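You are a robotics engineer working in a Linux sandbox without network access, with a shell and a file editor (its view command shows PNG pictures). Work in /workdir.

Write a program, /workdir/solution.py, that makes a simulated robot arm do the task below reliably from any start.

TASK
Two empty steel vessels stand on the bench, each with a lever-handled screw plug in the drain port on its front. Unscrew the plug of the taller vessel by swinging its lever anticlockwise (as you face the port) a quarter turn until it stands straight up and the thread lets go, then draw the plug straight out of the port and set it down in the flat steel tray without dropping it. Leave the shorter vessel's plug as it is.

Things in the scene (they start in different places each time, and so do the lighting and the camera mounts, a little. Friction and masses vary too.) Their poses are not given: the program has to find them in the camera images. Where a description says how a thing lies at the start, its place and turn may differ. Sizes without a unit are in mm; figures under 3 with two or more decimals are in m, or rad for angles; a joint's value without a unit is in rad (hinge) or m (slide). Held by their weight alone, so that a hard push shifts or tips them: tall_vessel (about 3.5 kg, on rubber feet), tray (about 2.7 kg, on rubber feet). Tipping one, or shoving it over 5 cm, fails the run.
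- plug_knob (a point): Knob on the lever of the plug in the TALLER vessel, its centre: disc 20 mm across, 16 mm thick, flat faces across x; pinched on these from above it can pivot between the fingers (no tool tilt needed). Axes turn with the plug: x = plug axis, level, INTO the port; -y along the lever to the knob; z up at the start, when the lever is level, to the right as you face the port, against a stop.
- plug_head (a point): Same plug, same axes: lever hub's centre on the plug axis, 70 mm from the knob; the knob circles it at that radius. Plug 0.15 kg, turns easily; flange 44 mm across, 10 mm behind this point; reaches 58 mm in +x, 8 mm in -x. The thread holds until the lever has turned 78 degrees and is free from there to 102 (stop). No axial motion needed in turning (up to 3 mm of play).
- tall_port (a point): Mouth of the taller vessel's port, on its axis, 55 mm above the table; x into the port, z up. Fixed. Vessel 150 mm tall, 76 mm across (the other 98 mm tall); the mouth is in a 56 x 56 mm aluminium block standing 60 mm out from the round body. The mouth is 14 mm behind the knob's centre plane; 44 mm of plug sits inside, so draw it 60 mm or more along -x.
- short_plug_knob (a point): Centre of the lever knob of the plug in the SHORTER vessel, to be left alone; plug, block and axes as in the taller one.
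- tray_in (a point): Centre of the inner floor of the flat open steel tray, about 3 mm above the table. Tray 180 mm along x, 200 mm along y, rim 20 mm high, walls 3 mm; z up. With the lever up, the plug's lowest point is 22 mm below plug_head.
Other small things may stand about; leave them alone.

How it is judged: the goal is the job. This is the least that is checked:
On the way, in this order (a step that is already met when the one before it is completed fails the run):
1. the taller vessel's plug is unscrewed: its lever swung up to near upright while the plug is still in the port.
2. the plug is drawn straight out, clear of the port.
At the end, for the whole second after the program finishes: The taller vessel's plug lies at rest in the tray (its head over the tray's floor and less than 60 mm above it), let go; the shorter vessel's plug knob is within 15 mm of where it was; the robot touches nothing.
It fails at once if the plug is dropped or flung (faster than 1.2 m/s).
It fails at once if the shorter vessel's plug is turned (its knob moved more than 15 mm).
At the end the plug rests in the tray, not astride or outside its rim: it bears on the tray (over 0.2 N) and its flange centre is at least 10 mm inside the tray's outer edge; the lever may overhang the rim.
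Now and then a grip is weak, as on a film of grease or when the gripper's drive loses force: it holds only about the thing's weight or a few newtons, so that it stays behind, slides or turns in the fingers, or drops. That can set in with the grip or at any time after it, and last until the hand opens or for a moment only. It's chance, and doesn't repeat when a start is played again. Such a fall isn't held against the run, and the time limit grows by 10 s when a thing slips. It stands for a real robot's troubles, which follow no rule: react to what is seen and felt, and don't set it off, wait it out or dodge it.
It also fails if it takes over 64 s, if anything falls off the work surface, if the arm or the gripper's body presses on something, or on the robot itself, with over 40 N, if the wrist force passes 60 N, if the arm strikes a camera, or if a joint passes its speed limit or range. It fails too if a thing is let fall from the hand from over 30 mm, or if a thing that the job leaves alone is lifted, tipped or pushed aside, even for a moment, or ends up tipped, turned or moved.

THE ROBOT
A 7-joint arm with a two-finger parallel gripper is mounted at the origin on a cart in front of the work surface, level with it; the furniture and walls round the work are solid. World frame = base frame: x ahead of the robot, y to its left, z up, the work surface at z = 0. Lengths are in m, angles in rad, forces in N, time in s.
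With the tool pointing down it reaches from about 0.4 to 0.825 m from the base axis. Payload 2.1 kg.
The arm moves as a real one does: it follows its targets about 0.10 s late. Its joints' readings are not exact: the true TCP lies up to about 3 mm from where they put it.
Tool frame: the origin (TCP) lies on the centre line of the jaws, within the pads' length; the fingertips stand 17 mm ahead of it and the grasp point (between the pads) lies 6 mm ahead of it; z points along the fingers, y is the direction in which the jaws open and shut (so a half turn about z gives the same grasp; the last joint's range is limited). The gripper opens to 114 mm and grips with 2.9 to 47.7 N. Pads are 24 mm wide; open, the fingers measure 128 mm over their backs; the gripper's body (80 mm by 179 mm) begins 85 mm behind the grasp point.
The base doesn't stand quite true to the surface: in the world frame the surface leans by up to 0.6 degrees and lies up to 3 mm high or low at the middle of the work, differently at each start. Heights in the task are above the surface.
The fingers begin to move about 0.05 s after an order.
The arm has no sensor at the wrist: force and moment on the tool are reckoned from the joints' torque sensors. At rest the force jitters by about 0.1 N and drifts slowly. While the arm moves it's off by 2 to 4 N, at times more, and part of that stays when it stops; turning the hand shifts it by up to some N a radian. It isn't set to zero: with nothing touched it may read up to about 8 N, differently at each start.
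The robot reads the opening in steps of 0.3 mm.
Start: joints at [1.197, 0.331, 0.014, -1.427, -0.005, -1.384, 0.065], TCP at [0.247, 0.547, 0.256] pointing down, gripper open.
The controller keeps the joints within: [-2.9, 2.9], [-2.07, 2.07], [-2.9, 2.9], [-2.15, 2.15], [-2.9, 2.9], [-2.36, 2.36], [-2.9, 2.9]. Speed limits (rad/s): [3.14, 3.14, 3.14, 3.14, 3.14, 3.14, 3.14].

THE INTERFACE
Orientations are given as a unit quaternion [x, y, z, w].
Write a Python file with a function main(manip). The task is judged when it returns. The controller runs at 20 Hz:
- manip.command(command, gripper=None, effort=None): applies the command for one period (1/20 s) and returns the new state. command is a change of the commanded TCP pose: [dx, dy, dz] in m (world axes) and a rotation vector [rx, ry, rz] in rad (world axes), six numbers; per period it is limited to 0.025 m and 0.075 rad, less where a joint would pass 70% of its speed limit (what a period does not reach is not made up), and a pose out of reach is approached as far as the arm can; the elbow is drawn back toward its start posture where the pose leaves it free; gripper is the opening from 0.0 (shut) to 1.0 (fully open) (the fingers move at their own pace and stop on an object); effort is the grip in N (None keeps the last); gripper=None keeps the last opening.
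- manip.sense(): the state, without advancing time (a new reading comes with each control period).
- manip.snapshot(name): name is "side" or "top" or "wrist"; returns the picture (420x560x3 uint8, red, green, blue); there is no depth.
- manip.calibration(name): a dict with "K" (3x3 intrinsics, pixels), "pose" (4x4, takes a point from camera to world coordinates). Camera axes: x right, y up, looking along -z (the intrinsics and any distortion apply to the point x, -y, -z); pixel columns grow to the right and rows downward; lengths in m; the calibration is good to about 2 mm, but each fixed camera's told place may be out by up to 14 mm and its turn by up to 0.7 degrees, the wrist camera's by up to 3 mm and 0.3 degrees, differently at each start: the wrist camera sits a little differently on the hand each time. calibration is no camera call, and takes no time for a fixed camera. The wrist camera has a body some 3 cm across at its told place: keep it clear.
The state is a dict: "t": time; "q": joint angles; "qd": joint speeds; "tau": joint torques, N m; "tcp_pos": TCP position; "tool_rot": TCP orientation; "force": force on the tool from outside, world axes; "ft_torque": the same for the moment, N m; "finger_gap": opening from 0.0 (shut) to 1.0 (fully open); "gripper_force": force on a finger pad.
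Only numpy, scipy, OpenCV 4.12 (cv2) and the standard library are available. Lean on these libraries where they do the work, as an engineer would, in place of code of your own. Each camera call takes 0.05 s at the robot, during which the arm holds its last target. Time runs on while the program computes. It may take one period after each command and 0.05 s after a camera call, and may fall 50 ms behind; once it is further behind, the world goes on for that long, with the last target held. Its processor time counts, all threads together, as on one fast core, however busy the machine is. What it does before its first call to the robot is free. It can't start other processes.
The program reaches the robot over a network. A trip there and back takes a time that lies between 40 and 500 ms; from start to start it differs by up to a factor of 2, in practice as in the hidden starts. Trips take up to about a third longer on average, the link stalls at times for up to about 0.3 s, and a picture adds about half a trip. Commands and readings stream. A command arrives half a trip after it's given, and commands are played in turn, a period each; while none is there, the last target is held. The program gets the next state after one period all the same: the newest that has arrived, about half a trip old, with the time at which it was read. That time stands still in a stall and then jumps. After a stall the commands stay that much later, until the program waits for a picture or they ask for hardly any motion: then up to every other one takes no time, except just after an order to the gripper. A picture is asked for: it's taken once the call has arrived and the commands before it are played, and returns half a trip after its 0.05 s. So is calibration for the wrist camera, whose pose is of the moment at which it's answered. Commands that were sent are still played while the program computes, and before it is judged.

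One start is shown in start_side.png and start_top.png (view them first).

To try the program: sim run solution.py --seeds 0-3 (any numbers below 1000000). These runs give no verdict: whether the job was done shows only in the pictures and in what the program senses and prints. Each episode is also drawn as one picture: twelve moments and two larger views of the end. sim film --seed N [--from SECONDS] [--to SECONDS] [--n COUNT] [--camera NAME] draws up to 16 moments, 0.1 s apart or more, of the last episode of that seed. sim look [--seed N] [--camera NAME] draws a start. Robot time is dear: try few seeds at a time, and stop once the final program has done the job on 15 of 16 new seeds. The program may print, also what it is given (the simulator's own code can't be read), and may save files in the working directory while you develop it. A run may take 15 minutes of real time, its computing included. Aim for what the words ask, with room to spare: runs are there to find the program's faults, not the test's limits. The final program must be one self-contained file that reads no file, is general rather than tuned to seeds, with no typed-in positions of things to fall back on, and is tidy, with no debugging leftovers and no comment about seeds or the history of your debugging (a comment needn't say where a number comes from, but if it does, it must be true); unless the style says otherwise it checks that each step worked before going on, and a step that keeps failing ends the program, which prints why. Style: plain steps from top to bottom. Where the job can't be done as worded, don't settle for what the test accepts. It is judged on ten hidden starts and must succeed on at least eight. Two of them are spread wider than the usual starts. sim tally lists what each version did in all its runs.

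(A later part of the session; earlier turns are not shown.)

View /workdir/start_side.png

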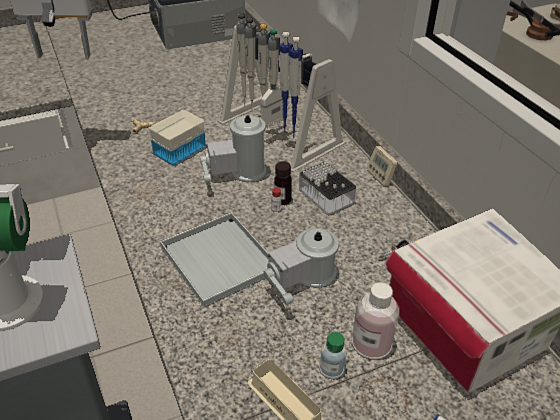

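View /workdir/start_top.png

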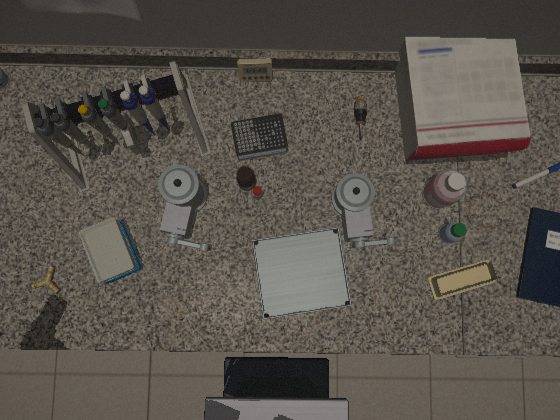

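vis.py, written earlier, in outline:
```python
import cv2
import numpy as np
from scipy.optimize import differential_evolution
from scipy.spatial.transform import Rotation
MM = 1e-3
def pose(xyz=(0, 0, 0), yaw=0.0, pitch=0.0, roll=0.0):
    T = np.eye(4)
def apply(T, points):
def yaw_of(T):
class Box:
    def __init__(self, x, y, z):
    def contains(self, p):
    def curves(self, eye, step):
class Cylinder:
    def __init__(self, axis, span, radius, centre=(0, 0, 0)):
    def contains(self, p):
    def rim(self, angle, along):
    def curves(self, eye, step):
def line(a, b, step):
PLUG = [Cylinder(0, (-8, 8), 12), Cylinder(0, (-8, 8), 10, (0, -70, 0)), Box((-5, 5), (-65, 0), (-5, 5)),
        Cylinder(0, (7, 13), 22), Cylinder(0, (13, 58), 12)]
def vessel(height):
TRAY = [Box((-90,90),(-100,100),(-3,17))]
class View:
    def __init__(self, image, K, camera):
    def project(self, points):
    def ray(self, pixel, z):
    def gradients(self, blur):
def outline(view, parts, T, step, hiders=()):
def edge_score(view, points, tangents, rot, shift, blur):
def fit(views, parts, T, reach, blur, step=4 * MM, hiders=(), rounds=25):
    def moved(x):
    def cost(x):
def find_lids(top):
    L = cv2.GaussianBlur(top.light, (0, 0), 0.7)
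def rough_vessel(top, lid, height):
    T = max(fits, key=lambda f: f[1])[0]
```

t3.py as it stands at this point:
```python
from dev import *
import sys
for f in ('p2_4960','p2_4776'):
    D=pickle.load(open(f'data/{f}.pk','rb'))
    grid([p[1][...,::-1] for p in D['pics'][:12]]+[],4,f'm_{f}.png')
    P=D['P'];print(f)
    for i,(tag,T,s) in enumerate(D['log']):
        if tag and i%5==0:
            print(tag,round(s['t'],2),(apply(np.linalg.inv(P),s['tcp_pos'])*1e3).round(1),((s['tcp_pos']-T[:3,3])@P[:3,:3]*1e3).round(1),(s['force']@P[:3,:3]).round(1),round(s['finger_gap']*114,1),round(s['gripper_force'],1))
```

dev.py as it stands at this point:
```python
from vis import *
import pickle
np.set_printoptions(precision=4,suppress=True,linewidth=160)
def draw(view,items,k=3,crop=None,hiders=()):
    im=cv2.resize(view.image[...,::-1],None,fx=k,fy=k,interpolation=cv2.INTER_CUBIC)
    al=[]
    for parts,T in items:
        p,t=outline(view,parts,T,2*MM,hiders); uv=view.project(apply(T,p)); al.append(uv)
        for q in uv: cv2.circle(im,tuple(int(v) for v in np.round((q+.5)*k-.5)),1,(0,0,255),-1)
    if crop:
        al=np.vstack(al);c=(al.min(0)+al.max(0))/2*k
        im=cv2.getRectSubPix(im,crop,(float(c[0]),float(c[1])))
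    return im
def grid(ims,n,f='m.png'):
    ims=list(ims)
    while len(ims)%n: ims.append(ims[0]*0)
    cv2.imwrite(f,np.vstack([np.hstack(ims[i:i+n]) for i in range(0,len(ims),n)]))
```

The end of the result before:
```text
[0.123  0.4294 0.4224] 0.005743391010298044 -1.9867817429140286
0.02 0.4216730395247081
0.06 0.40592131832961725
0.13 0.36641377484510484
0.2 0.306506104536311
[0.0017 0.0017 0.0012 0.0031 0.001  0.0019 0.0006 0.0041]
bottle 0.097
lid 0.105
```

```bash
cd /workdir; cat > solution.py <<'E'
"""Unscrew the drain plug of the taller vessel and lay it in the tray.

Things are located by fitting box-and-cylinder models to the edges in the pictures: roughly
from the top camera, then closely from the wrist camera. The knob is pinched from above and
pivots between the pads while the lever is swung up and, later, laid down again.

Poses are 4x4 matrices. A "port" is the pose of a plug screwed home with its lever level.
A plug's roll about its own x axis is 0 with the lever to the right and -90 degrees with it up.
"""
import itertools

import cv2
import numpy as np
from scipy.optimize import differential_evolution
from scipy.spatial.transform import Rotation

cv2.setNumThreads(1)

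MM = 1e-3
DEG = np.pi / 180
RATE = 20

LEVER = 70 * MM
KNOB = np.array([0, -LEVER, 0])
FLANGE_RADIUS = 22 * MM
PORT_HEIGHT = 55 * MM
VESSEL_AXIS = np.array([112 * MM, 0, 0])
TALL, SHORT = 150, 98
TRAY_FLOOR = 3 * MM
TRAY_INSIDE = np.array([87, 97]) * MM  # half sizes
UPRIGHT = -90 * DEG
DRAW = 68 * MM
CARRY_HEIGHT = 145 * MM  # of the plug's axis above the bench
KNOB_RELEASE_HEIGHT = 15 * MM  # above the tray's floor

FULL_GAP = 114 * MM
KNOB_GAP = 16 * MM
OPEN_GAP = 42 * MM
KNOB_BELOW_TCP = 8 * MM
LIGHT_GRIP, FIRM_GRIP = 8.0, 28.0  # the knob pivots in the light grip, not in the firm one
NEAR_REACH = 0.43  # with the fingertips at the bench
ATTEMPTS = 4


class Retry(Exception):
    """A step went wrong with the plug supported or lost: let go, look again and start over."""


class GiveUp(Exception):
    """The job can't safely go on."""


# ---------------------------------------------------------------- geometry

def pose(xyz=(0, 0, 0), yaw=0.0, pitch=0.0, roll=0.0):
    T = np.eye(4)
    T[:3, :3] = Rotation.from_euler("ZYX", [yaw, pitch, roll]).as_matrix()
    T[:3, 3] = xyz
    return T


def apply(T, points):
    return np.asarray(points) @ T[:3, :3].T + T[:3, 3]


def local(T, points):
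    return (np.asarray(points) - T[:3, 3]) @ T[:3, :3]


def yaw_of(T):
    return np.arctan2(T[1, 0], T[0, 0])


def roll_of(T):
    """Roll in -270..90 degrees, so that it is continuous while the lever passes over the top."""
    return UPRIGHT + np.arctan2(T[2, 2], -T[2, 1])


def difference(A, B):
    """Shift and rotation vector, in world axes, that take pose B to pose A."""
    return np.r_[A[:3, 3] - B[:3, 3], Rotation.from_matrix(A[:3, :3] @ B[:3, :3].T).as_rotvec()]


def hand(xyz, yaw, lean=0.0):
    """Tool pointing down, jaws shutting along the yaw direction, leaning right about that line."""
    down = np.array([[0, 1, 0, 0], [1, 0, 0, 0], [0, 0, -1, 0], [0, 0, 0, 1]])
    return pose(xyz, yaw, roll=lean) @ down


def hand_at_knob(knob, yaw, lean=0.0):
    return hand(knob, yaw, lean) @ pose([0, 0, -KNOB_BELOW_TCP])


def shifted(T, shift):
    return pose(shift) @ T


def lever_vector(roll):
    """From the plug's head to its knob, in the level frame of the plug's axis."""
    return -LEVER * np.array([0, np.cos(roll), np.sin(roll)])


# ---------------------------------------------------------------- models (sizes in mm)

SKIN = 0.3 * MM  # keeps a part from hiding its own edges


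def line(a, b, step):
    return np.linspace(a, b, int(np.linalg.norm(b - a) / step) + 2)


class Box:
    def __init__(self, x, y, z):
        self.bounds = np.array([x, y, z]).T * MM

    def contains(self, p):
        return ((p > self.bounds[0] + SKIN) & (p < self.bounds[1] - SKIN)).all(-1)

    def edges(self, eye, step):
        for axis, i, j in itertools.product(range(3), (0, 1), (0, 1)):
            yield line(*[self.bounds[np.roll([end, i, j], axis), [0, 1, 2]] for end in (0, 1)], step)


class Cylinder:
    def __init__(self, axis, span, radius, centre=(0, 0, 0)):
        self.axes = np.roll(np.eye(3), -"xyz".index(axis), 0)
        self.span, self.radius, self.centre = np.array(span) * MM, radius * MM, np.array(centre)

    def contains(self, p):
        along, u, v = np.moveaxis((p - self.centre) @ self.axes.T, -1, 0)
        return ((along > self.span[0] + SKIN) & (along < self.span[1] - SKIN)
                & (u * u + v * v < (self.radius - SKIN) ** 2))

    def surface(self, along, angle):
        p = np.broadcast_arrays(along, self.radius * np.cos(angle), self.radius * np.sin(angle))
        return self.centre + np.stack(p, -1) @ self.axes

    def edges(self, eye, step):
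        for along in self.span:
            yield self.surface(along, line(0, 2 * np.pi, step / self.radius))
        _, u, v = self.axes @ (eye - self.centre)
        half = np.arccos(min(1.0, self.radius / np.hypot(u, v)))
        for angle in np.arctan2(v, u) + np.array([-half, half]):
            yield self.surface(line(*self.span, step), angle)


HANDLE = [Cylinder("x", (-8, 8), 11.7), Box((-5, 5), (-65, 0), (-4, 4)),
          Cylinder("x", (-8, 8), 10, KNOB), Cylinder("x", (7, 13), 22)]
PLUG = HANDLE + [Cylinder("x", (13, 33), 11), Cylinder("x", (33, 58), 9),
                 Box((27, 34), (-18, 18), (-4, 4))]
TRAY = [Box((-90, 90), (-100, 100), (-3, 17))]


def vessel(height):
    lid = height - PORT_HEIGHT / MM
    return [Box((15, 90), (-28.7, 28.7), (-27, 30.5)),
            Cylinder("z", (-52, lid - 3), 37.7, VESSEL_AXIS),
            Cylinder("z", (lid - 5, lid - 1), 42.2, VESSEL_AXIS),
            Cylinder("z", (-52, -46), 45, VESSEL_AXIS)]


# ---------------------------------------------------------------- vision

class View:
    """A picture and its camera. Steel is bluer than the speckled bench, in light and in shadow."""

    def __init__(self, image, K, camera):
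        self.image, self.K, self.camera = image, K, camera
        log = np.log(image.astype(np.float32) + 4)
        self.light = log.mean(2)
        blue = log[..., 2] - log[..., 0]
        self.blue = blue - np.percentile(cv2.GaussianBlur(blue, (0, 0), 1), 20)
        self.steel = np.clip(cv2.GaussianBlur(self.blue, (0, 0), 1) / 0.04 - 0.8, 0, 1)
        self.seen = np.ones(image.shape[:2], np.float32)
        self.fields = {}

    def project(self, points):
        p = local(self.camera, points)
        return p[..., :2] / -p[..., 2:] * [self.K[0, 0], -self.K[1, 1]] + self.K[:2, 2]

    def unproject(self, pixel, z):
        ray = self.camera[:3, :3] @ (np.linalg.solve(self.K, [*pixel, 1.0]) * [1, -1, -1])
        return self.camera[:3, 3] + ray * (z - self.camera[2, 3]) / ray[2]

    def ignore(self, points):
        """Leave out the part of the picture that the points' hull covers."""
        hull = cv2.convexHull(np.round(self.project(points)).astype(np.int32))
        cv2.fillConvexPoly(self.seen, hull, 0)
        cv2.polylines(self.seen, [hull], True, 0, 7)
        self.fields.clear()

    def edge_field(self, blur):
        """Edge strength times (cos, sin) of twice the edge normal's angle, blurred."""
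        if not self.fields:
            field, energy = 0, 1e-9
            for channel, weight in ((np.clip(self.blue, 0, 0.2), 7 * self.steel_nearby()),
                                    (self.light, 4 * self.steel)):
                smooth = cv2.GaussianBlur(channel, (0, 0), 0.7)
                gx, gy = (cv2.Sobel(smooth, -1, d, 1 - d, scale=0.25) * weight for d in (1, 0))
                field = field + np.dstack([gx * gx - gy * gy, 2 * gx * gy])
                energy = energy + gx * gx + gy * gy
            self.fields[0] = field * (self.seen / (energy + 0.35 * np.sqrt(energy)))[..., None]
        if blur not in self.fields:
            self.fields[blur] = cv2.GaussianBlur(self.fields[0], (0, 0), blur)
        return self.fields[blur]

    def steel_nearby(self):
        return cv2.dilate(self.steel, np.ones((5, 5)))


def sample(image, pixels):
    return cv2.remap(image, pixels.astype(np.float32), None, cv2.INTER_LINEAR)


def outline(view, parts, T, step, hiders=()):
    """Midpoints and directions of the visible edge pieces of parts at pose T, in their own frame.

    hiders lists other (parts, pose) that may stand in the line of sight.
    """
    eye = local(T, view.camera[:3, 3])
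    edges = [edge for part in parts for edge in part.edges(eye, step)]
    points = np.vstack([(edge[1:] + edge[:-1]) / 2 for edge in edges])
    directions = np.vstack([np.diff(edge, axis=0) for edge in edges])
    to_eye = (eye - points) / np.linalg.norm(eye - points, axis=1, keepdims=True)
    sight = apply(T, points[:, None] + to_eye[:, None] * np.geomspace(0.001, 0.16, 24)[:, None])
    visible = sample(view.seen, view.project(apply(T, points))[None])[0] > 0.5
    for solids, frame in [(parts, T), *hiders]:
        probes = local(frame, sight)
        visible &= ~np.any([solid.contains(probes) for solid in solids], axis=(0, 2))
    return points[visible], directions[visible]


def edge_terms(view, points, directions, rot, shift):
    """Pixels of the edge pieces under a batch of poses, their ideal edge field, and their lengths."""
    pixels = view.project(points @ rot.mT + shift[:, None])
    dx, dy = np.moveaxis(view.project((points + directions) @ rot.mT + shift[:, None]) - pixels, -1, 0)
    length = np.hypot(dx, dy) + 1e-9
    return pixels, np.stack([dy * dy - dx * dx, -2 * dx * dy], -1) / length[..., None], length


def fit(views, parts, T, reach, blur, hiders=(), step=4 * MM, rounds=25):
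    """Best (score, pose) within reach (x, y, z in mm; roll, pitch, yaw in degrees) of pose T."""
    reach = np.array(reach) * np.repeat([MM, DEG], 3)
    free = np.flatnonzero(reach)
    outlines = [(view, *outline(view, parts, T, step, hiders)) for view in views]
    outlines = [entry for entry in outlines if len(entry[1]) > 10]
    if not outlines:
        return 0.0, T

    def moved(x):
        change = np.zeros((x.shape[1], 6))
        change[:, free] = x.T
        return T[:3, :3] @ Rotation.from_rotvec(change[:, 3:]).as_matrix(), apply(T, change[:, :3])

    def cost(x):
        match = total = 0
        rot, shift = moved(x)
        for view, points, directions in outlines:
            pixels, ideal, length = edge_terms(view, points, directions, rot, shift)
            match = match + (sample(view.edge_field(blur), pixels) * ideal).sum((1, 2))
            total = total + length.sum(1)
        return -match / total

    best = differential_evolution(cost, np.c_[-reach[free], reach[free]], x0=np.zeros(len(free)),
                                  maxiter=rounds, popsize=12, tol=1e-3, polish=False, rng=0,
                                  vectorized=True, updating="deferred")
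    fitted = np.eye(4)
    fitted[:3, :3], fitted[:3, 3] = (a[0] for a in moved(best.x[:, None]))
    return -best.fun, fitted


def best_of(fits):
    return max(fits, key=lambda entry: entry[0])


def find_lids(top):
    """Pixels of the two lid knobs: dark spots in the middle of an even steel disc."""
    radius = np.hypot(*np.mgrid[-20:21, -20:21])

    def mean(image, inner, outer):
        ring = (radius >= inner) & (radius < outer)
        return cv2.filter2D(image, -1, ring / ring.sum())

    light = cv2.GaussianBlur(top.light, (0, 0), 0.7)
    disc = mean(light, 6.5, 11)
    unevenness = np.sqrt(np.maximum(mean(light ** 2, 6.5, 11) - disc ** 2, 0))
    score = disc - mean(light, 0, 2.6) - 3 * unevenness + 2 * mean(top.steel, 6, 17) - 1
    lids = []
    for _ in range(2):
        _, strength, _, pixel = cv2.minMaxLoc(score)
        if strength < 1.2:
            raise GiveUp("the top camera doesn't show two vessels")
        lids.append(pixel)
        cv2.circle(score, pixel, 30, -9, -1)
    return lids


def fit_vessel_under_lid(top, lid, height):
    axis = [*top.unproject(lid, (height + 18) * MM)[:2], PORT_HEIGHT]
    parts = HANDLE + vessel(height)
    _, port = best_of(fit([top], parts, pose(axis, yaw * DEG) @ pose(-VESSEL_AXIS),
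                          (3, 25, 0, 0, 0, 12), 1.5, step=6 * MM, rounds=12)
                      for yaw in range(-55, 56, 22))
    return fit([top], parts, port, (4, 4, 0, 0, 0, 4), 0.6)


def find_vessels(top):
    """Rough ports of the taller and the shorter vessel: the assignment that fits best."""
    fits = [[fit_vessel_under_lid(top, lid, height) for height in (TALL, SHORT)] for lid in find_lids(top)]
    _, tall, short = best_of((a[0][0] + b[1][0], a[0][1], b[1][1]) for a, b in (fits, fits[::-1]))
    return tall, short


def find_tray(top):
    """Rough pose of the tray: a smooth steel rectangle with bench around it."""
    cell = 4 * MM
    xs, ys = np.arange(0.25, 0.9, cell), np.arange(-0.45, 0.45, cell)
    bench = np.dstack(np.broadcast_arrays(*np.meshgrid(xs, ys), 0.01))
    grain = cv2.GaussianBlur(np.abs(top.light - cv2.medianBlur(top.light, 5)), (0, 0), 1.5)
    likeness = sample(top.steel + np.clip(1.5 - 2 * grain / np.median(grain), 0, 1), top.project(bench))
    patch = np.dstack(np.broadcast_arrays(*np.meshgrid(*[np.arange(-40, 41) * cell] * 2), 0))
    found = []
    for yaw in np.arange(-85, 91, 5) * DEG:
        beyond = (np.abs(local(pose(yaw=yaw), patch)) - TRAY[0].bounds[1])[..., :2].max(-1)
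        inside, around = beyond < 0, (beyond > 0) & (beyond < 0.02)
        response = cv2.filter2D(likeness, -1, inside / inside.sum() - around / around.sum())
        _, score, _, (i, j) = cv2.minMaxLoc(response)
        found.append((score, pose([xs[i], ys[j], TRAY_FLOOR], yaw)))
    score, tray = fit([top], TRAY, best_of(found)[1], (10, 10, 0, 0, 0, 5), 1.0)
    if score < 0.2:
        raise GiveUp("the top camera doesn't show the tray")
    return tray


def fit_port(views, port):
    """Close fit of the taller vessel, whatever state its plug is in."""
    _, port = fit(views, vessel(TALL), port, (40, 40, 0, 0, 0, 5), 5.0, step=6 * MM)
    _, port = fit(views, vessel(TALL), port, (6, 6, 10, 0, 0, 3), 1.5)
    return fit(views, vessel(TALL), port, (2, 2, 3, 0, 0, 1), 0.7)


def fit_plug_in_port(views, port, rolls, drawn):
    """Best (score, pose) of the plug on the port's axis, drawn out by up to `drawn` mm."""
    hiders = [(vessel(TALL), port)]
    return best_of(fit(views, HANDLE, port @ pose([-drawn / 2 * MM, 0, 0], roll=roll * DEG),
                       (drawn / 2 + 2, 0, 0, 6, 0, 0), 1.0, hiders, step=3 * MM, rounds=12)
                   for roll in rolls)


def fit_lying_plug(view, near, hiders):
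    """Best (score, pose) of the plug lying on its flange, stem and knob, anywhere in the view."""
    cell, half = 2 * MM, 45
    height = near[2] + 18 * MM
    xs, ys = (near[i] + np.arange(-120, 121) * cell for i in (0, 1))
    ground = np.dstack(np.broadcast_arrays(*np.meshgrid(xs, ys), height))
    pixels = view.project(ground)

    # Resample the edge field onto the bench, where one template per turn serves every place.
    field = sample(view.edge_field(2.0), pixels) @ [1, 1j]
    along_x = np.gradient(pixels, axis=1) @ [1, 1j]
    field = np.conj(field) * (along_x / np.abs(along_x)) ** 2
    field = np.dstack([field.real, field.imag]).astype(np.float32)
    found = []
    for yaw, roll in itertools.product(np.arange(0, 360, 10) * DEG, (12 * DEG, 168 * DEG)):
        lying = pose([*view.camera[:2, 3], near[2] + 24 * MM], yaw, 16 * DEG, roll)
        points, directions = outline(view, PLUG, lying, 4 * MM)
        cells = np.round(points @ lying[:2, :3].T / cell).astype(int) + half
        tangent = directions @ lying[:2, :3].T @ [1, 1j]
        ideal = -tangent ** 2 / (np.abs(tangent) + 1e-9) / np.abs(tangent).sum()
        template = np.zeros((2 * half + 1, 2 * half + 1, 2), np.float32)
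        np.add.at(template, (cells[:, 1], cells[:, 0]), np.c_[ideal.real, ideal.imag])
        _, score, _, (i, j) = cv2.minMaxLoc(cv2.matchTemplate(field, template, cv2.TM_CCORR))
        lying[:2, 3] = xs[i + half], ys[j + half]
        found.append((score, lying))
    found.sort(key=lambda entry: -entry[0])
    _, plug = best_of(fit([view], PLUG, T, (8, 8, 4, 8, 8, 10), 1.2, hiders) for _, T in found[:6])
    return fit([view], PLUG, plug, (3, 3, 4, 8, 8, 4), 0.7, hiders, step=3 * MM)


# ---------------------------------------------------------------- arm

class Arm:
    """Streams smooth tool motions and watches the force and the grip meanwhile."""

    def __init__(self, manip):
        self.manip = manip
        wrist = manip.calibration("wrist")
        self.state = manip.sense()
        self.target = self.tcp()
        self.K, self.mount = wrist["K"], np.linalg.inv(self.target) @ wrist["pose"]

    def tcp(self):
        T = pose(self.state["tcp_pos"])
        T[:3, :3] = Rotation.from_quat(self.state["tool_rot"]).as_matrix()
        return T

    def gap(self):
        return self.state["finger_gap"] * FULL_GAP

    def force(self):
        return np.array(self.state["force"])

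    def step(self, T, **grip):
        self.state = self.manip.command(difference(T, self.target), **grip)
        self.target = T

    def settle(self):
        """Wait until fresh readings show that the arm has stopped at its target, or short of it."""
        for period in range(int(1.2 * RATE)):
            before = self.state["t"]
            self.step(self.target)
            arrived = np.linalg.norm(difference(self.tcp(), self.target)[:3]) < 4 * MM or period > 12
            if period >= 3 and arrived and self.state["t"] > before and np.abs(self.state["qd"]).max() < 0.015:
                return

    def follow(self, path, seconds, force_limit=20.0, until=lambda: False):
        """Run along path(0..1). Stop short and return False if the force or `until` says so."""
        rest = self.force()
        for u in np.linspace(0, 1, int(np.ceil(seconds * RATE)) + 1)[1:]:
            self.step(path(u * u * (3 - 2 * u)))
            if np.linalg.norm(self.force() - rest) > force_limit or until():
                self.back_off()
                return False
        return True

    def back_off(self):
        """Bring the target, which runs ahead of the arm, back to where the arm was last seen."""
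        path = self.straight(self.tcp())
        for u in (1 / 3, 2 / 3, 1):
            self.step(path(u))
        self.settle()

    def straight(self, T):
        start, change = self.target, difference(T, self.target)

        def path(u):
            P = pose(start[:3, 3] + u * change[:3])
            P[:3, :3] = Rotation.from_rotvec(u * change[3:]).as_matrix() @ start[:3, :3]
            return P
        return path

    def move(self, T, speed=0.2, **watch):
        change = difference(T, self.target)
        seconds = max(0.4, np.linalg.norm(change[:3]) / speed, np.linalg.norm(change[3:]) / 0.7)
        return self.follow(self.straight(T), seconds, **watch)

    def travel(self, T, speed=0.2):
        """Move through what should be free space."""
        if not self.move(T, speed):
            raise GiveUp("the hand ran into something")

    def rise_to(self, z):
        if self.target[2, 3] < z:
            self.travel(shifted(self.target, [0, 0, z - self.target[2, 3]]), 0.14)

    def set_fingers(self, gap, effort=None):
        self.step(self.target, gripper=gap / FULL_GAP, effort=effort)

    def wait_for_fingers(self, done):
        for _ in range(int(1.5 * RATE)):
            self.step(self.target)
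            if done():
                return

    def look(self):
        """Wrist picture with the arm at rest and the hand's own parts left out."""
        self.settle()
        image = self.manip.snapshot("wrist")
        self.state = self.manip.sense()
        view = View(image, self.K, self.tcp() @ self.mount)
        view.seen[-50:] = 0
        for side in (-1, 1):
            corners = [(x * MM, side * (self.gap() / 2 + y * MM), z * MM)
                       for z, width, thickness in ((17, 11, 6), (-70, 14, 20))
                       for x in (-width, width) for y in (0, thickness)]
            view.ignore(apply(self.tcp(), corners))
        return view

    def look_from(self, T):
        """Go to a viewpoint clear of everything, with the fingers opened out of the way."""
        self.rise_to(T[2, 3] - 0.01)
        self.set_fingers(FULL_GAP)
        self.travel(T, 0.25)
        view = self.look()
        self.target = self.tcp()
        return view


# ---------------------------------------------------------------- steps

def survey_port(arm, port):
    """Look at the taller vessel from two sides. Returns its port and the two views."""
    views = [arm.look_from(hand(apply(port, [-0.01, 0.0, 0.16]), yaw_of(port)))]
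    _, port = fit_port(views, port)
    views.append(arm.look_from(hand(apply(port, [0.005, -LEVER, 0.135]), yaw_of(port))))
    score, port = fit_port(views, port)
    if score < 0.15:
        raise GiveUp("the wrist camera doesn't confirm the taller vessel")
    return port, views


def pinch_knob(arm, grasp, effort):
    arm.set_fingers(OPEN_GAP)
    arm.travel(shifted(grasp, [0, 0, max(0.04, min(0.11, arm.target[2, 3] - grasp[2, 3]))]))
    arm.travel(shifted(grasp, [0, 0, 0.03]), 0.12)
    if not arm.move(grasp, 0.05, force_limit=10):
        raise Retry("the fingers met something on their way to the knob")
    arm.settle()
    arm.set_fingers(0.0, effort)
    arm.wait_for_fingers(lambda: arm.state["gripper_force"] > 0.8 * effort)
    arm.settle()
    if not holds_knob(arm):
        raise Retry("the fingers didn't close on the knob")


def holds_knob(arm):
    return abs(arm.gap() - KNOB_GAP) < 2.5 * MM


def hand_is_empty(arm):
    return arm.gap() < 4 * MM


def unscrew(arm, port, plug):
    """Pinch the knob and swing the lever upright."""
    x, roll = local(port, apply(plug, KNOB))[0], roll_of(plug)

    def swing(u):
        angle = roll + u * (UPRIGHT - roll)
        lean = 5 * DEG * np.cos(angle)  # keeps the gripper's body off the vessel's lid
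        return hand_at_knob(apply(port, [x, 0, 0] + lever_vector(angle)), yaw_of(port), lean)

    pinch_knob(arm, swing(0), LIGHT_GRIP)
    seconds = 0.4 + 2.2 * abs((UPRIGHT - roll) / UPRIGHT)
    if not arm.follow(swing, seconds, force_limit=14, until=lambda: not holds_knob(arm)):
        raise Retry("the lever didn't follow the swing")
    _, plug = fit_plug_in_port([arm.look()], port, range(-100, -49, 10), drawn=2 + max(0, -x / MM))
    if not holds_knob(arm) or abs(roll_of(plug) - UPRIGHT) > 9 * DEG:
        raise Retry(f"the lever stands at {-roll_of(plug) / DEG:.0f} degrees")


def draw_out(arm, port):
    """Pull the plug along the port's axis until it is clear. Returns the plug's pose."""
    arm.set_fingers(0.0, FIRM_GRIP)
    start = arm.target
    end = shifted(start, port[:3, 0] * (-DRAW - local(port, start[:3, 3])[0]))
    for force_limit in (10, 12, 14):
        if arm.move(end, 0.028, force_limit=force_limit, until=lambda: hand_is_empty(arm)):
            break
        if hand_is_empty(arm):
            raise Retry("the plug slipped out of the fingers while being drawn")
        if local(port, arm.state["tcp_pos"])[0] > -12 * MM:
            arm.move(start, 0.03)
            raise Retry("the thread still holds")
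    else:
        raise GiveUp("the plug is jammed part of the way out")
    arm.settle()
    if hand_is_empty(arm):
        raise Retry("the plug slipped out of the fingers while being drawn")
    if local(port, arm.state["tcp_pos"])[0] > -DRAW + 8 * MM:
        raise GiveUp("the arm can't draw the plug far enough")
    return port @ pose([-DRAW, 0, 0], roll=UPRIGHT)


def pick_up(arm, plug):
    """Pinch the knob of a fallen plug firmly enough to carry it as it lies. Returns its pose."""
    knob = apply(plug, KNOB)
    bearing = np.arctan2(knob[1], knob[0])
    yaw = bearing + (yaw_of(plug) - bearing + 2.0) % np.pi - 2.0  # within the last joint's range
    pinch_knob(arm, hand_at_knob(knob + [0, 0, 4 * MM], yaw), FIRM_GRIP)
    return pose(knob, yaw_of(plug), roll=roll_of(plug)) @ pose(-KNOB)


def laying_path(roll):
    """The knob's way, from the flange's point of touch, as the plug rolls over onto its side."""
    lying = np.arcsin((FLANGE_RADIUS - KNOB_RELEASE_HEIGHT) / LEVER)
    last = max(roll, lying) if roll > UPRIGHT - 20 * DEG else min(roll, -np.pi - lying)

    def path(u):
        angle = roll + u * (last - roll)
        return lever_vector(angle) + FLANGE_RADIUS * np.array([0, roll - angle, 1])
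    return path


def choose_spot(tray, ports, yaw, roll):
    """The point of touch on the tray's floor, as a level pose, that leaves most room all round."""
    path = laying_path(roll)
    knob_ys = np.array([path(0)[1], path(1)[1]])
    all_ys = [-FLANGE_RADIUS, FLANGE_RADIUS, *(knob_ys - 0.012), *(knob_ys + 0.012)]
    plug_area = np.array([[-0.03, min(all_ys), 0], [0.058, max(all_ys), 0]])
    body_area = np.array([[-0.09, knob_ys[1] - 0.04, 0], [0.09, knob_ys[1] + 0.04, 0]])
    axes = np.array([apply(port, VESSEL_AXIS) for port in ports])
    low_parts = np.vstack([apply(port, [[0.015, y, 0], [0.05, y, 0]]) for port in ports for y in (-0.03, 0.03)]
                          + [apply(ports[1], line(np.array([-0.008, 0.022, 0]), KNOB - [0.008, 0.01, 0], 0.01))])

    def distance(area, spot, points):
        p = local(spot, points)[:, :2]
        return np.linalg.norm(p - np.clip(p, *area[:, :2]), axis=1).min()

    def within_tray(area, spot):
        return (TRAY_INSIDE - np.abs(local(tray, apply(spot, area))[:, :2])).min()

    def room(spot):
        return min(within_tray(plug_area, spot), within_tray(body_area, spot) + 0.035,
                   distance(plug_area, spot, low_parts), distance(body_area, spot, axes) - 0.042,
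                   np.linalg.norm(apply(spot, path(1))[:2]) - NEAR_REACH + 0.02)

    turn = pose(yaw=yaw - yaw_of(tray))
    offsets = np.arange(-60, 61, 5) * MM
    return max((shifted(tray @ turn, tray[:3, :3] @ [x, y, 0]) for x in offsets for y in offsets), key=room)


def carry_to_tray(arm, plug, tray, ports):
    """Lift the plug over everything near and hold it above the tray. Returns the spot and the tray."""
    hand_yaw = np.arctan2(arm.target[1, 1], arm.target[0, 1])
    square = (yaw_of(tray) + np.pi / 4) % (np.pi / 2) - np.pi / 4
    plug_yaw = yaw_of(plug) + square - hand_yaw
    roll = roll_of(plug)
    spot = choose_spot(tray, ports, plug_yaw, roll)
    over = apply(spot, laying_path(roll)(0)) + [0, 0, CARRY_HEIGHT - FLANGE_RADIUS]
    hover = hand_at_knob(over, square)

    # Sideways first and forward last, so that the stem stays clear of the vessel.
    carried = arm.move(shifted(arm.target, [0, 0, hover[2, 3] - arm.target[2, 3]]), 0.12,
                       until=lambda: hand_is_empty(arm))
    direct, forward = arm.straight(hover), ports[0][:3, 0]
    span = hover[:3, 3] - arm.target[:3, 3]
    lag = forward * max(0.0, span @ forward)
    carried = carried and arm.follow(lambda u: shifted(direct(u), -lag * u * (1 - u)),
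                                     0.5 + np.linalg.norm(span) / 0.2 + abs(square - hand_yaw),
                                     until=lambda: hand_is_empty(arm))
    view = arm.look()
    if hand_is_empty(arm):
        raise Retry("the plug slipped out of the fingers while being carried")
    if not carried:
        raise GiveUp("the plug ran into something on the way to the tray")
    _, seen = fit([view], TRAY, tray, (15, 15, 0, 0, 0, 3), 3.0, step=6 * MM)
    score, seen = fit([view], TRAY, seen, (4, 4, 7, 0, 0, 2), 0.8)
    if score < 0.15:
        raise GiveUp("the wrist camera doesn't confirm the tray")
    return seen @ np.linalg.inv(tray) @ spot, seen


def lay_down(arm, spot, roll):
    """Lower the plug until the flange touches, then roll it over until the knob is nearly down."""
    path = laying_path(roll)
    hand_yaw = np.arctan2(arm.target[1, 1], arm.target[0, 1])

    def laying(u):
        return hand_at_knob(apply(spot, path(u)), hand_yaw)

    arm.move(shifted(laying(0), [0, 0, 0.012]), 0.11, force_limit=12)
    arm.settle()
    if hand_is_empty(arm):
        raise Retry("the plug slipped out of the fingers while being lowered")
    if arm.tcp()[2, 3] > laying(0)[2, 3] + 0.025:
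        raise GiveUp("the plug met something above the tray's floor")
    arm.move(laying(0), 0.02, force_limit=6)
    arm.set_fingers(0.0, LIGHT_GRIP)
    arm.move(laying(0), 0.02)
    arm.follow(laying, 0.2 + 16 * np.linalg.norm(path(1) - path(0)), force_limit=25)
    arm.settle()


def let_go(arm):
    arm.set_fingers(OPEN_GAP)
    arm.wait_for_fingers(lambda: arm.gap() > OPEN_GAP - 3 * MM)


def search_bench(arm, near, ports):
    """Look for the loose plug around a point on the bench. Returns its pose, or None."""
    hiders = [(vessel(TALL), ports[0]), (HANDLE + vessel(SHORT), ports[1])]
    for offset in (-0.05, -0.12, 0.03):
        view = arm.look_from(hand(near + [0, offset, 0.22], 0.0))
        view.ignore(apply(ports[1], list(itertools.product((-0.014, 0.02), (-0.085, 0.03), (-0.02, 0.02)))))
        score, plug = fit_lying_plug(view, near, hiders)
        if score > 0.2:
            return plug
    return None


def lies_in_tray(plug, tray):
    flange = local(tray, apply(plug, [0.01, 0, 0]))
    tip = local(tray, apply(plug, [0.058, 0, 0]))
    return (np.abs(flange[:2]) < TRAY_INSIDE - 0.012).all() and (np.abs(tip[:2]) < TRAY_INSIDE).all()


def do_job(manip):
    arm = Arm(manip)
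    camera = manip.calibration("top")
    top = View(manip.snapshot("top"), camera["K"], camera["pose"])
    port, short_port = find_vessels(top)
    tray = find_tray(top)

    # The wrist camera's fix on the vessel also takes out the top camera's offset.
    rough = port
    port, views = survey_port(arm, rough)
    offset = port[:3, 3] - rough[:3, 3]
    tray, short_port = shifted(tray, offset), shifted(short_port, offset)
    bench = port[2, 3] - PORT_HEIGHT

    in_port = True
    for _ in range(ATTEMPTS):
        try:
            if in_port:
                score, plug = fit_plug_in_port(views, port, range(-100, 1, 10), drawn=30)
                in_port = score > 0.15
            if in_port:
                unscrew(arm, port, plug)
                plug = draw_out(arm, port)
            else:
                plug = pick_up(arm, plug)
            in_port = False
            spot, tray = carry_to_tray(arm, plug, tray, (port, short_port))
            lay_down(arm, spot, roll_of(plug))
        except Retry as trouble:
            print(f"Trying again: {trouble}.")
        last_seen = np.array([*arm.tcp()[:2, 3], bench])
        let_go(arm)
        if in_port:
            port, views = survey_port(arm, port)
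            if fit_plug_in_port(views, port, range(-100, 1, 10), drawn=30)[0] > 0.15:
                continue
            in_port = False
        plug = search_bench(arm, last_seen, (port, short_port))
        if plug is None:
            raise GiveUp("the plug is not to be seen")
        if lies_in_tray(plug, tray):
            return
    raise GiveUp(f"the plug isn't in the tray after {ATTEMPTS} attempts")


def main(manip):
    try:
        do_job(manip)
        print("Done: the plug lies in the tray.")
    except GiveUp as reason:
        print(f"Stopped: {reason}.")
E
sed -i 's/^from vis import/from solution import/' dev.py
cat > t7.py <<'E'
from dev import *
import time
class A(Arm):
    def __init__(s,p):
        s.state=p[4];s.K=p[2];s.mount=np.linalg.inv(s.tcp())@p[3];s.manip=s;s.p=p
    def settle(s):pass
    def snapshot(s,n):return s.p[1]
    def sense(s):return s.state
ims=[]
for f in ('p2_4960','p2_4776'):
    D=pickle.load(open(f'data/{f}.pk','rb'));V=[A(p).look() for p in D['pics']]
    t=time.time();s,P=fit_port([V[2],V[0]],shifted(D['P'],[.02,-.02,.003]));print(s,difference(P,D['P']),time.time()-t)
    for vs,r,d in (([V[2],V[0]],range(-100,1,10),30),([V[6]],range(-100,-49,10),2),([V[7]],range(-100,1,10),30)):
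        t=time.time();s,T=fit_plug_in_port(vs,P,r,d);print(' in port',s,local(P,T[:3,3]),roll_of(T)/DEG,time.time()-t)
        if d==2:
            ims.append(draw(V[6],[(HANDLE,T)],3,(560,420)))
            print([round(fit([V[6]],HANDLE,P@pose(roll=r*DEG),(3,0,0,1,0,0),1,[(vessel(TALL),P)],3*MM)[0],3) for r in range(-102,-60,3)])
    print('tray',fit([V[8]],TRAY,D['tray'],(6,6,7,0,0,2),.8)[0])
    for i in (12,0,1):
        t=time.time();near=np.r_[V[i].camera[:2,3]-[0,.04],P[2,3]-.055];s,T=fit_lying_plug(V[i],near,[]);print(' lying',s,local(D['tray'],T[:3,3]),roll_of(T)/DEG,time.time()-t)
        if i<1 or i>2: ims.append(draw(V[i],[(PLUG,T)],1))
    for i in (0,6):ims.append((V[i].image[...,::-1]*(V[i].seen[...,None]*.5+.5)*1.2).clip(0,255).astype('u1'))
    t=time.time();print(local(D['tray'],choose_spot(D['tray'],(P,P),yaw_of(D['tray']),UPRIGHT)[:3,3]),time.time()-t)
grid(ims,3)
E
python3 t7.py
```

View /workdir/m.png

```text
0.5424364939628534 [ 0.0003 -0.0014 -0.0014  0.      0.      0.0133] 0.7669696807861328
 in port 0.3791867983926066 [-0.0009  0.      0.    ] 0.6745607561582877 0.9688162803649902
 in port 0.27077803518691984 [0.002 0.    0.   ] -101.04269290517584 0.3207094669342041
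[np.float64(0.281), np.float64(0.278), np.float64(0.297), np.float64(0.267), np.float64(0.257), np.float64(0.272), np.float64(0.244), np.float64(0.21), np.float64(0.197), np.float64(0.184), np.float64(0.185), np.float64(0.167), np.float64(0.154), np.float64(0.153)]
 in port 0.0743789216665906 [-0.0025  0.      0.    ] -72.74930022988471 0.5243544578552246
tray 0.6528451474067912
 lying 0.3856656635035519 [-0.0007 -0.0031  0.0231] 13.318487238467897 2.5501863956451416
 lying 0.30049682014163664 [-0.0978  0.1967  0.0254] -3.881139198253515 2.2971649169921875
 lying 0.3249234183016816 [0.099  0.0127 0.019 ] -0.6203327475222955 2.2228758335113525
[-0.005  0.05   0.   ] 0.17002511024475098
0.5569304893913007 [ 0.0004 -0.0008  0.0011  0.      0.      0.0081] 0.4789421558380127
 in port 0.41108468904255 [-0.0003 -0.      0.    ] 0.3915145945741343 0.8062608242034912
 in port 0.3083466490881264 [0.0016 0.     0.    ] -87.12520528845931 0.27315235137939453
[np.float64(0.265), np.float64(0.255), np.float64(0.283), np.float64(0.272), np.float64(0.269), np.float64(0.313), np.float64(0.264), np.float64(0.235), np.float64(0.224), np.float64(0.218), np.float64(0.209), np.float64(0.197), np.float64(0.197), np.float64(0.191)]
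 in port 0.07092833266608875 [-0.002  0.     0.   ] -98.78886462214905 0.5618510246276855
tray 0.6704673379489193
 lying 0.4852606873872016 [-0.0037 -0.0003  0.0267] 10.868357514367359 3.153564453125
 lying 0.35512224953681926 [-0.0084 -0.2429  0.0209] -4.21808441612857 3.1157724857330322
 lying 0.3582165181761183 [-0.0058 -0.2375  0.0282] 12.91471677124242 3.033261775970459
[-0.005  0.05   0.   ] 0.22560524940490723
```

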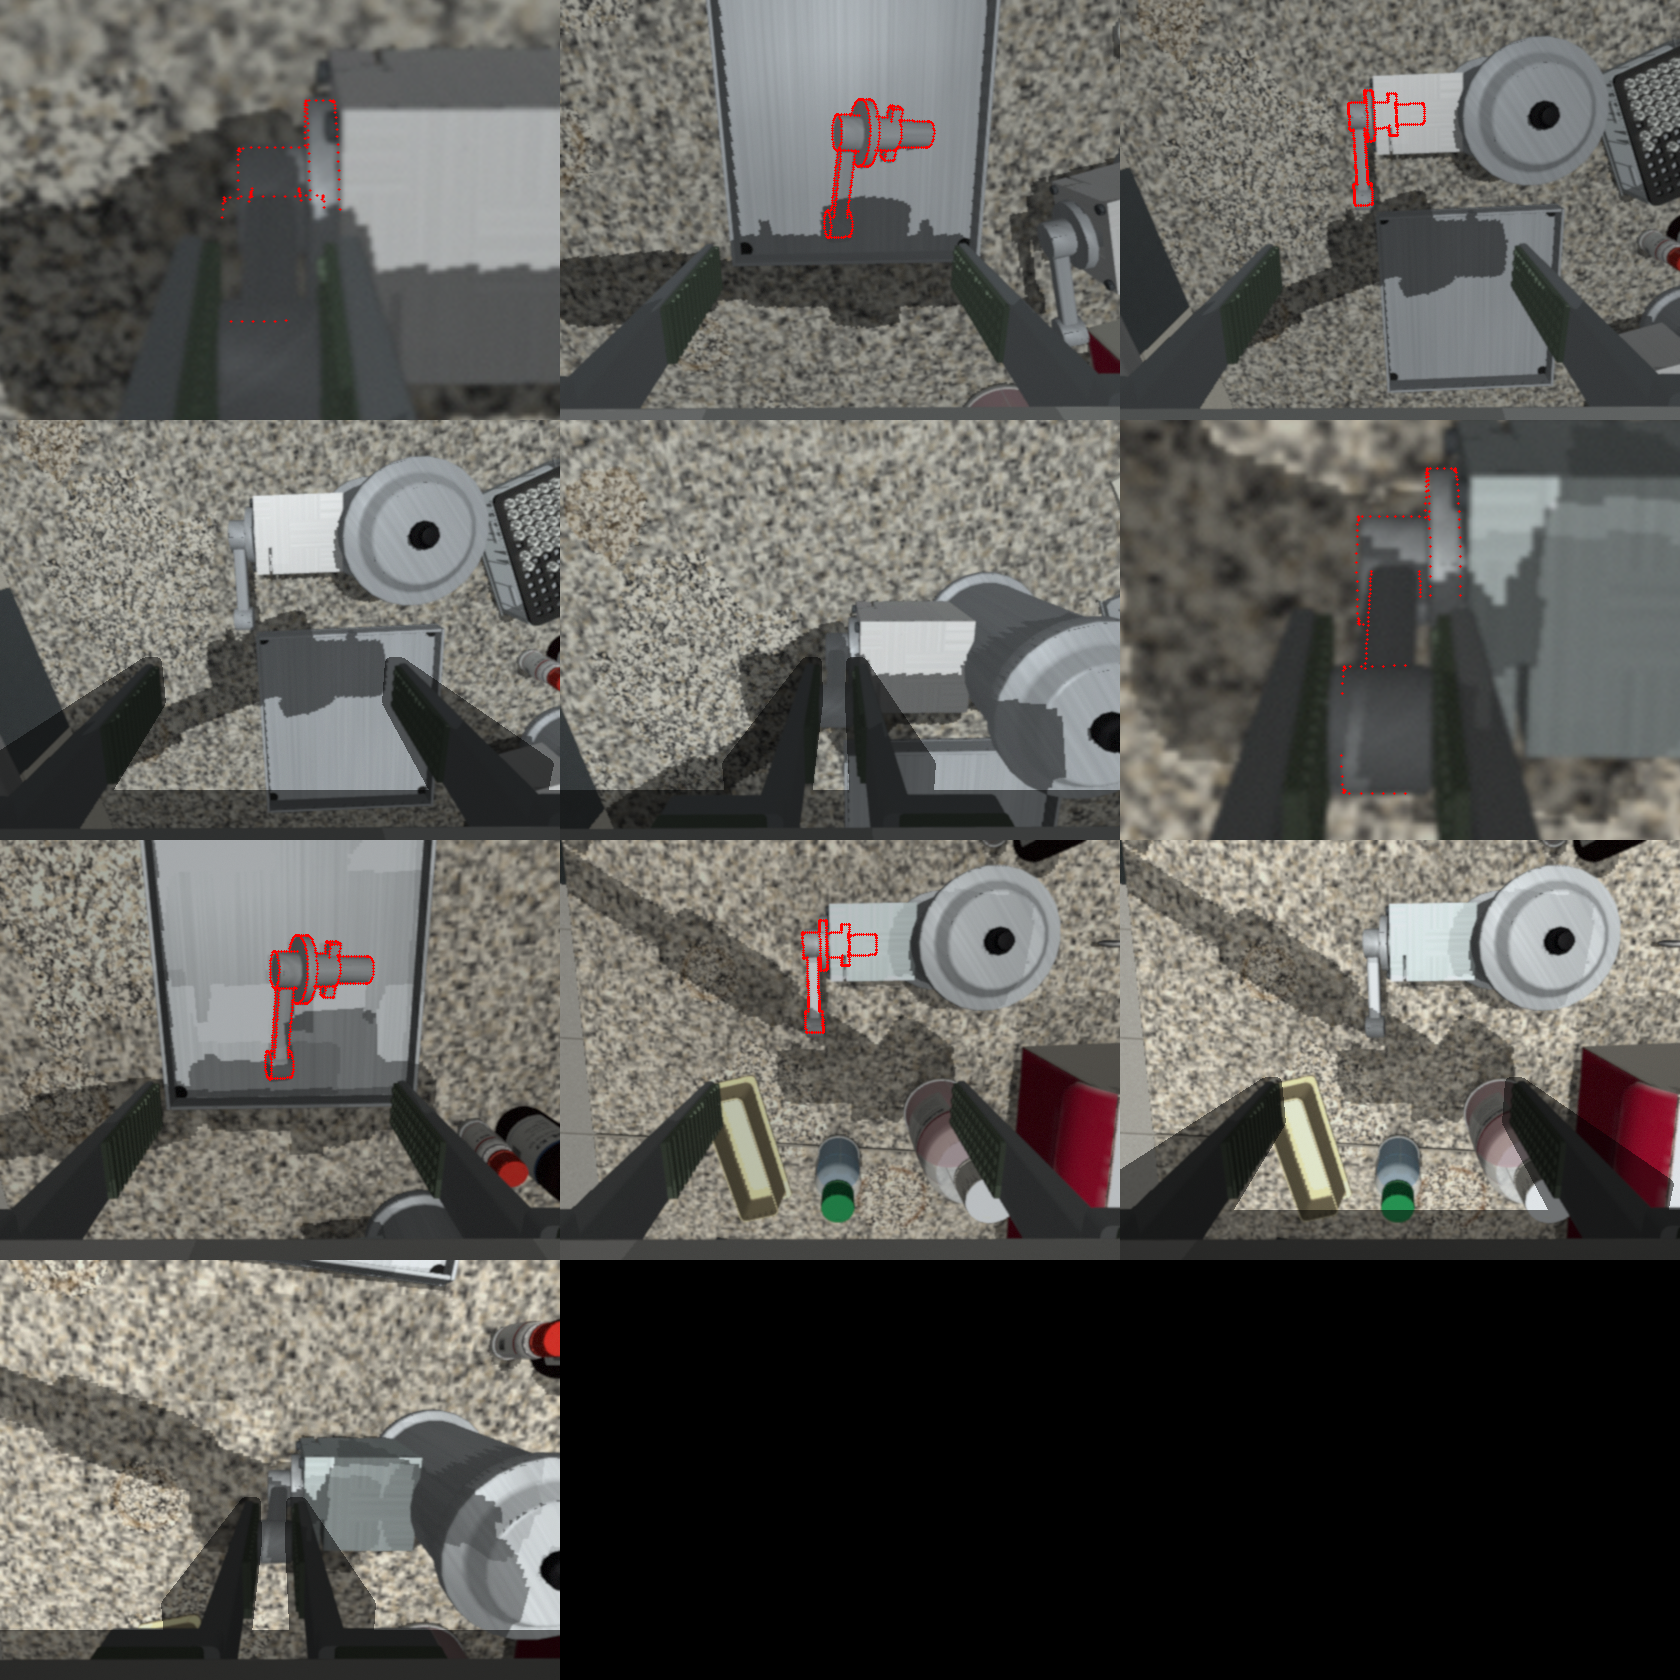

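```bash
cd /workdir; python3 - <<'E'
s=open('solution.py').read()
def rep(a,b):
    global s
    assert s.count(a)==1,a
    s=s.replace(a,b)
rep('''    _, plug = fit_plug_in_port([arm.look()], port, range(-100, -49, 10), drawn=2 + max(0, -x / MM))
    if not holds_knob(arm) or abs(roll_of(plug) - UPRIGHT) > 9 * DEG:
        raise Retry(f"the lever stands at {-roll_of(plug) / DEG:.0f} degrees")
''','''    arm.settle()
    if not holds_knob(arm):
        raise Retry("the knob slipped out of the fingers")
''')
a=s.index('def fit_plug_in_port');b=s.index('def fit_lying_plug')
s=s[:a]+'''def fit_plug_in_port(views, port):
    """Best (score, pose) of the plug on the port's axis, at any turn and up to 32 mm out."""
    hiders = [(vessel(TALL), port)]
    _, plug = best_of(fit(views, HANDLE, port @ pose([-15 * MM, 0, 0], roll=roll * DEG),
                          (17, 0, 0, 6, 0, 0), 1.2, hiders, rounds=12) for roll in range(-100, 1, 10))
    return fit(views, HANDLE, plug, (2, 0, 0, 5, 0, 0), 0.7, hiders, step=2 * MM)


'''+s[b:]
rep('''"""Look at the taller vessel from two sides. Returns its port and the two views."""''','''"""Look at the taller vessel from two sides. Returns its port, and the plug in it or None."""''')
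rep('''    return port, views
''','''    score, plug = fit_plug_in_port(views, port)
    return port, plug if score > 0.17 else None
''')
rep('''    port, views = survey_port(arm, rough)
''','''    port, plug = survey_port(arm, rough)
    if plug is None:
        raise GiveUp("no plug is to be seen in the taller vessel")
''')
rep('''            if in_port:
                score, plug = fit_plug_in_port(views, port, range(-100, 1, 10), drawn=30)
                in_port = score > 0.15
''','')
a=s.index('        if in_port:\n            port, views');b=s.index('    raise GiveUp(f"the plug isn')
s=s[:a]+'''        if in_port:
            port, plug = survey_port(arm, port)
            in_port = plug is not None
        if not in_port:
            plug = search_bench(arm, last_seen, (port, short_port))
            if lies_in_tray(plug, tray):
                return
'''+s[b:]
rep('''on the bench. Returns its pose, or None."""''','''on the bench. Returns its pose."""''')
rep('''            return plug
    return None
''','''            return plug
    raise GiveUp("the loose plug is not to be seen")
''')
rep('''    x, roll = local(port, apply(plug, KNOB))[0], roll_of(plug)
''','''    x, roll = local(port, apply(plug, KNOB))[0], roll_of(plug)
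    if roll > -6 * DEG:
        roll = ON_STOP
''')
rep('''UPRIGHT = -90 * DEG
''','''ON_STOP, UPRIGHT = 1.5 * DEG, -90 * DEG  # on its stop the lever hangs a little below level
''')
open('solution.py','w').write(s)
E
cat > harness.py <<'E'

import pickle as _pk, functools as _ft
_L=dict(log=[],pics=[],ev=[]);_tag=[''];_arm=[None]
def _wrap(name,show=None):
    f=globals()[name]
    def g(*a,**k):
        old=_tag[0];_tag[0]=name
        t0=_arm[0].state['t'] if _arm[0] else 0
        n0=len(_L['log'])
        try:
            r=f(*a,**k)
        finally:
            _tag[0]=old
            F=np.array([s['force'] for _,_,s in _L['log'][n0:]])
            if len(F): print(f'{t0:5.1f} {name} dF {np.linalg.norm(F-F[0],axis=1).max():.1f}',end='; ')
        _L['ev'].append((name,t0,r,len(_L['pics'])))
        if show: print(show(r,a),end='; ')
        return r
    globals()[name]=g
for n in 'pinch_knob unscrew draw_out pick_up lay_down'.split(): _wrap(n)
_wrap('carry_to_tray',lambda r,a:f'spot {(local(r[1],r[0][:3,3])*1e3).round()} traycorr {((r[1]-a[2])[:3,3]*1e3).round()}')
_wrap('fit_port',lambda r,a:f'port {r[0]:.2f} {r[1][:3,3].round(3)} {yaw_of(r[1])/DEG:.1f}')
_wrap('fit_plug_in_port',lambda r,a:f'plug {r[0]:.2f} x {local(a[1],r[1][:3,3])[0]*1e3:.1f} roll {roll_of(r[1])/DEG:.1f}\n')
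_wrap('fit_lying_plug',lambda r,a:f'\nlying {r[0]:.2f} {r[1][:3,3].round(3)} yaw {yaw_of(r[1])/DEG:.0f} roll {roll_of(r[1])/DEG:.0f}')
_wrap('lies_in_tray',lambda r,a:f'intray {r} {(local(a[1],a[0][:3,3])*1e3).round()}')
class _M:
    def __init__(s,m): s.m=m; s.fired=False; s.n=0
    def __getattr__(s,k): return getattr(s.m,k)
    def snapshot(s,n):
        im=s.m.snapshot(n); _L['pics'].append((n,im,_arm[0].K,_arm[0].mount,s.m.sense())); return im
    def command(s,c,gripper=None,effort=None):
        if FAULT and not s.fired and _tag[0]==FAULT[0]:
            s.n+=1
            if s.n==FAULT[1]: gripper=.25; print('INJECT',end=' ')
            if s.n==FAULT[1]+8: gripper=0.; s.fired=True
        st=s.m.command(c,gripper=gripper,effort=effort); _L['log'].append((_tag[0],_arm[0].target,st)); return st
_init=Arm.__init__
def _i(s,m): _arm[0]=s; _init(s,m)
Arm.__init__=_i
_main=main
def main(manip):
    try: _main(_M(manip))
    finally:
        p=[e for e in _L['ev'] if e[0]=='fit_port']
        name='data/r_%s_%d.pk'%(NAME,p[0][2][1][0,3]*1e4 if p else 0); print(name); _pk.dump(_L,open(name,'wb'))
E
cat > mk.sh <<'E'
# usage: mk.sh name fault [extra]
{ cat solution.py; echo "NAME='$1'; FAULT=$2"; echo "$3"; cat harness.py; } > dbg_$1.py
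E
bash mk.sh a None; sim run dbg_a.py --seeds 35,29,27,44
```

```text
seed 35: ran (37.06 s, 1.34 s of it while the program computed)
  peaks (forces smoothed over 0.04 s; joint_speed as a share of its limit): {'wrist_N': 54.99, 'joint_speed': 0.47}
  printed:
    port 0.60 [ 0.397 -0.156  0.046] 31.2; port 0.61 [ 0.395 -0.155  0.047] 30.6; plug 0.41 x -0.5 roll 0.4
    ;   7.7 pinch_knob dF 4.3;   7.7 unscrew dF 9.1;  15.8 draw_out dF 10.9;  19.7 carry_to_tray dF 6.2; spot [10. 45.  0.] traycorr [-2. -4. -7.];  24.9 lay_down dF 57.3; Stopped: the hand ran into something.
    data/r_a_3965.pk
seed 29: ran (17.31 s, 1.27 s of it while the program computed)
  peaks (forces smoothed over 0.04 s; joint_speed as a share of its limit): {'wrist_N': 8.74, 'joint_speed': 0.33}
  printed:
    port 0.52 [0.505 0.297 0.047] -21.3; port 0.56 [0.504 0.299 0.049] -21.8; plug 0.40 x -0.5 roll -0.2
    ;   5.8 pinch_knob dF 6.7;   5.8 unscrew dF 9.1;  11.8 draw_out dF 13.2; Stopped: the arm can't draw the plug far enough.
    data/r_a_5046.pk
seed 27: ran (32.77 s, 1.29 s of it while the program computed)
  peaks (forces smoothed over 0.04 s; joint_speed as a share of its limit): {'wrist_N': 42.28, 'joint_speed': 0.28}
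  printed:
    port 0.58 [ 0.604 -0.062  0.05 ] -17.1; port 0.58 [ 0.604 -0.061  0.051] -17.6; plug 0.47 x -0.1 roll 1.6
    ;   7.6 pinch_knob dF 5.2;   7.6 unscrew dF 7.0;  14.8 draw_out dF 9.1;  17.5 carry_to_tray dF 5.6; spot [-20.  60.   0.] traycorr [ 3.  2. -3.];  22.1 lay_down dF 28.9; Stopped: the hand ran into something.
    data/r_a_6039.pk
seed 44: ran (30.61 s, 1.43 s of it while the program computed)
  peaks (forces smoothed over 0.04 s; joint_speed as a share of its limit): {'wrist_N': 38.46, 'joint_speed': 0.51}
  printed:
    port 0.53 [0.411 0.169 0.047] 30.7; port 0.55 [0.41  0.17  0.047] 30.2; plug 0.38 x -0.3 roll -1.6
    ;   6.6 pinch_knob dF 5.3;   6.6 unscrew dF 7.5;  12.8 draw_out dF 11.2;  16.8 carry_to_tray dF 3.9; spot [-5. 50.  0.] traycorr [-0. -3. -2.];  21.0 lay_down dF 20.3; Stopped: the hand ran into something.
    data/r_a_4110.pk
seed 27 drawn, picture: /workdir/pics/film_8_27.png
seed 29 drawn, picture: /workdir/pics/film_8_29.png
seed 35 drawn, picture: /workdir/pics/film_8_35.png
seed 44 drawn, picture: /workdir/pics/film_8_44.png
4 run
```

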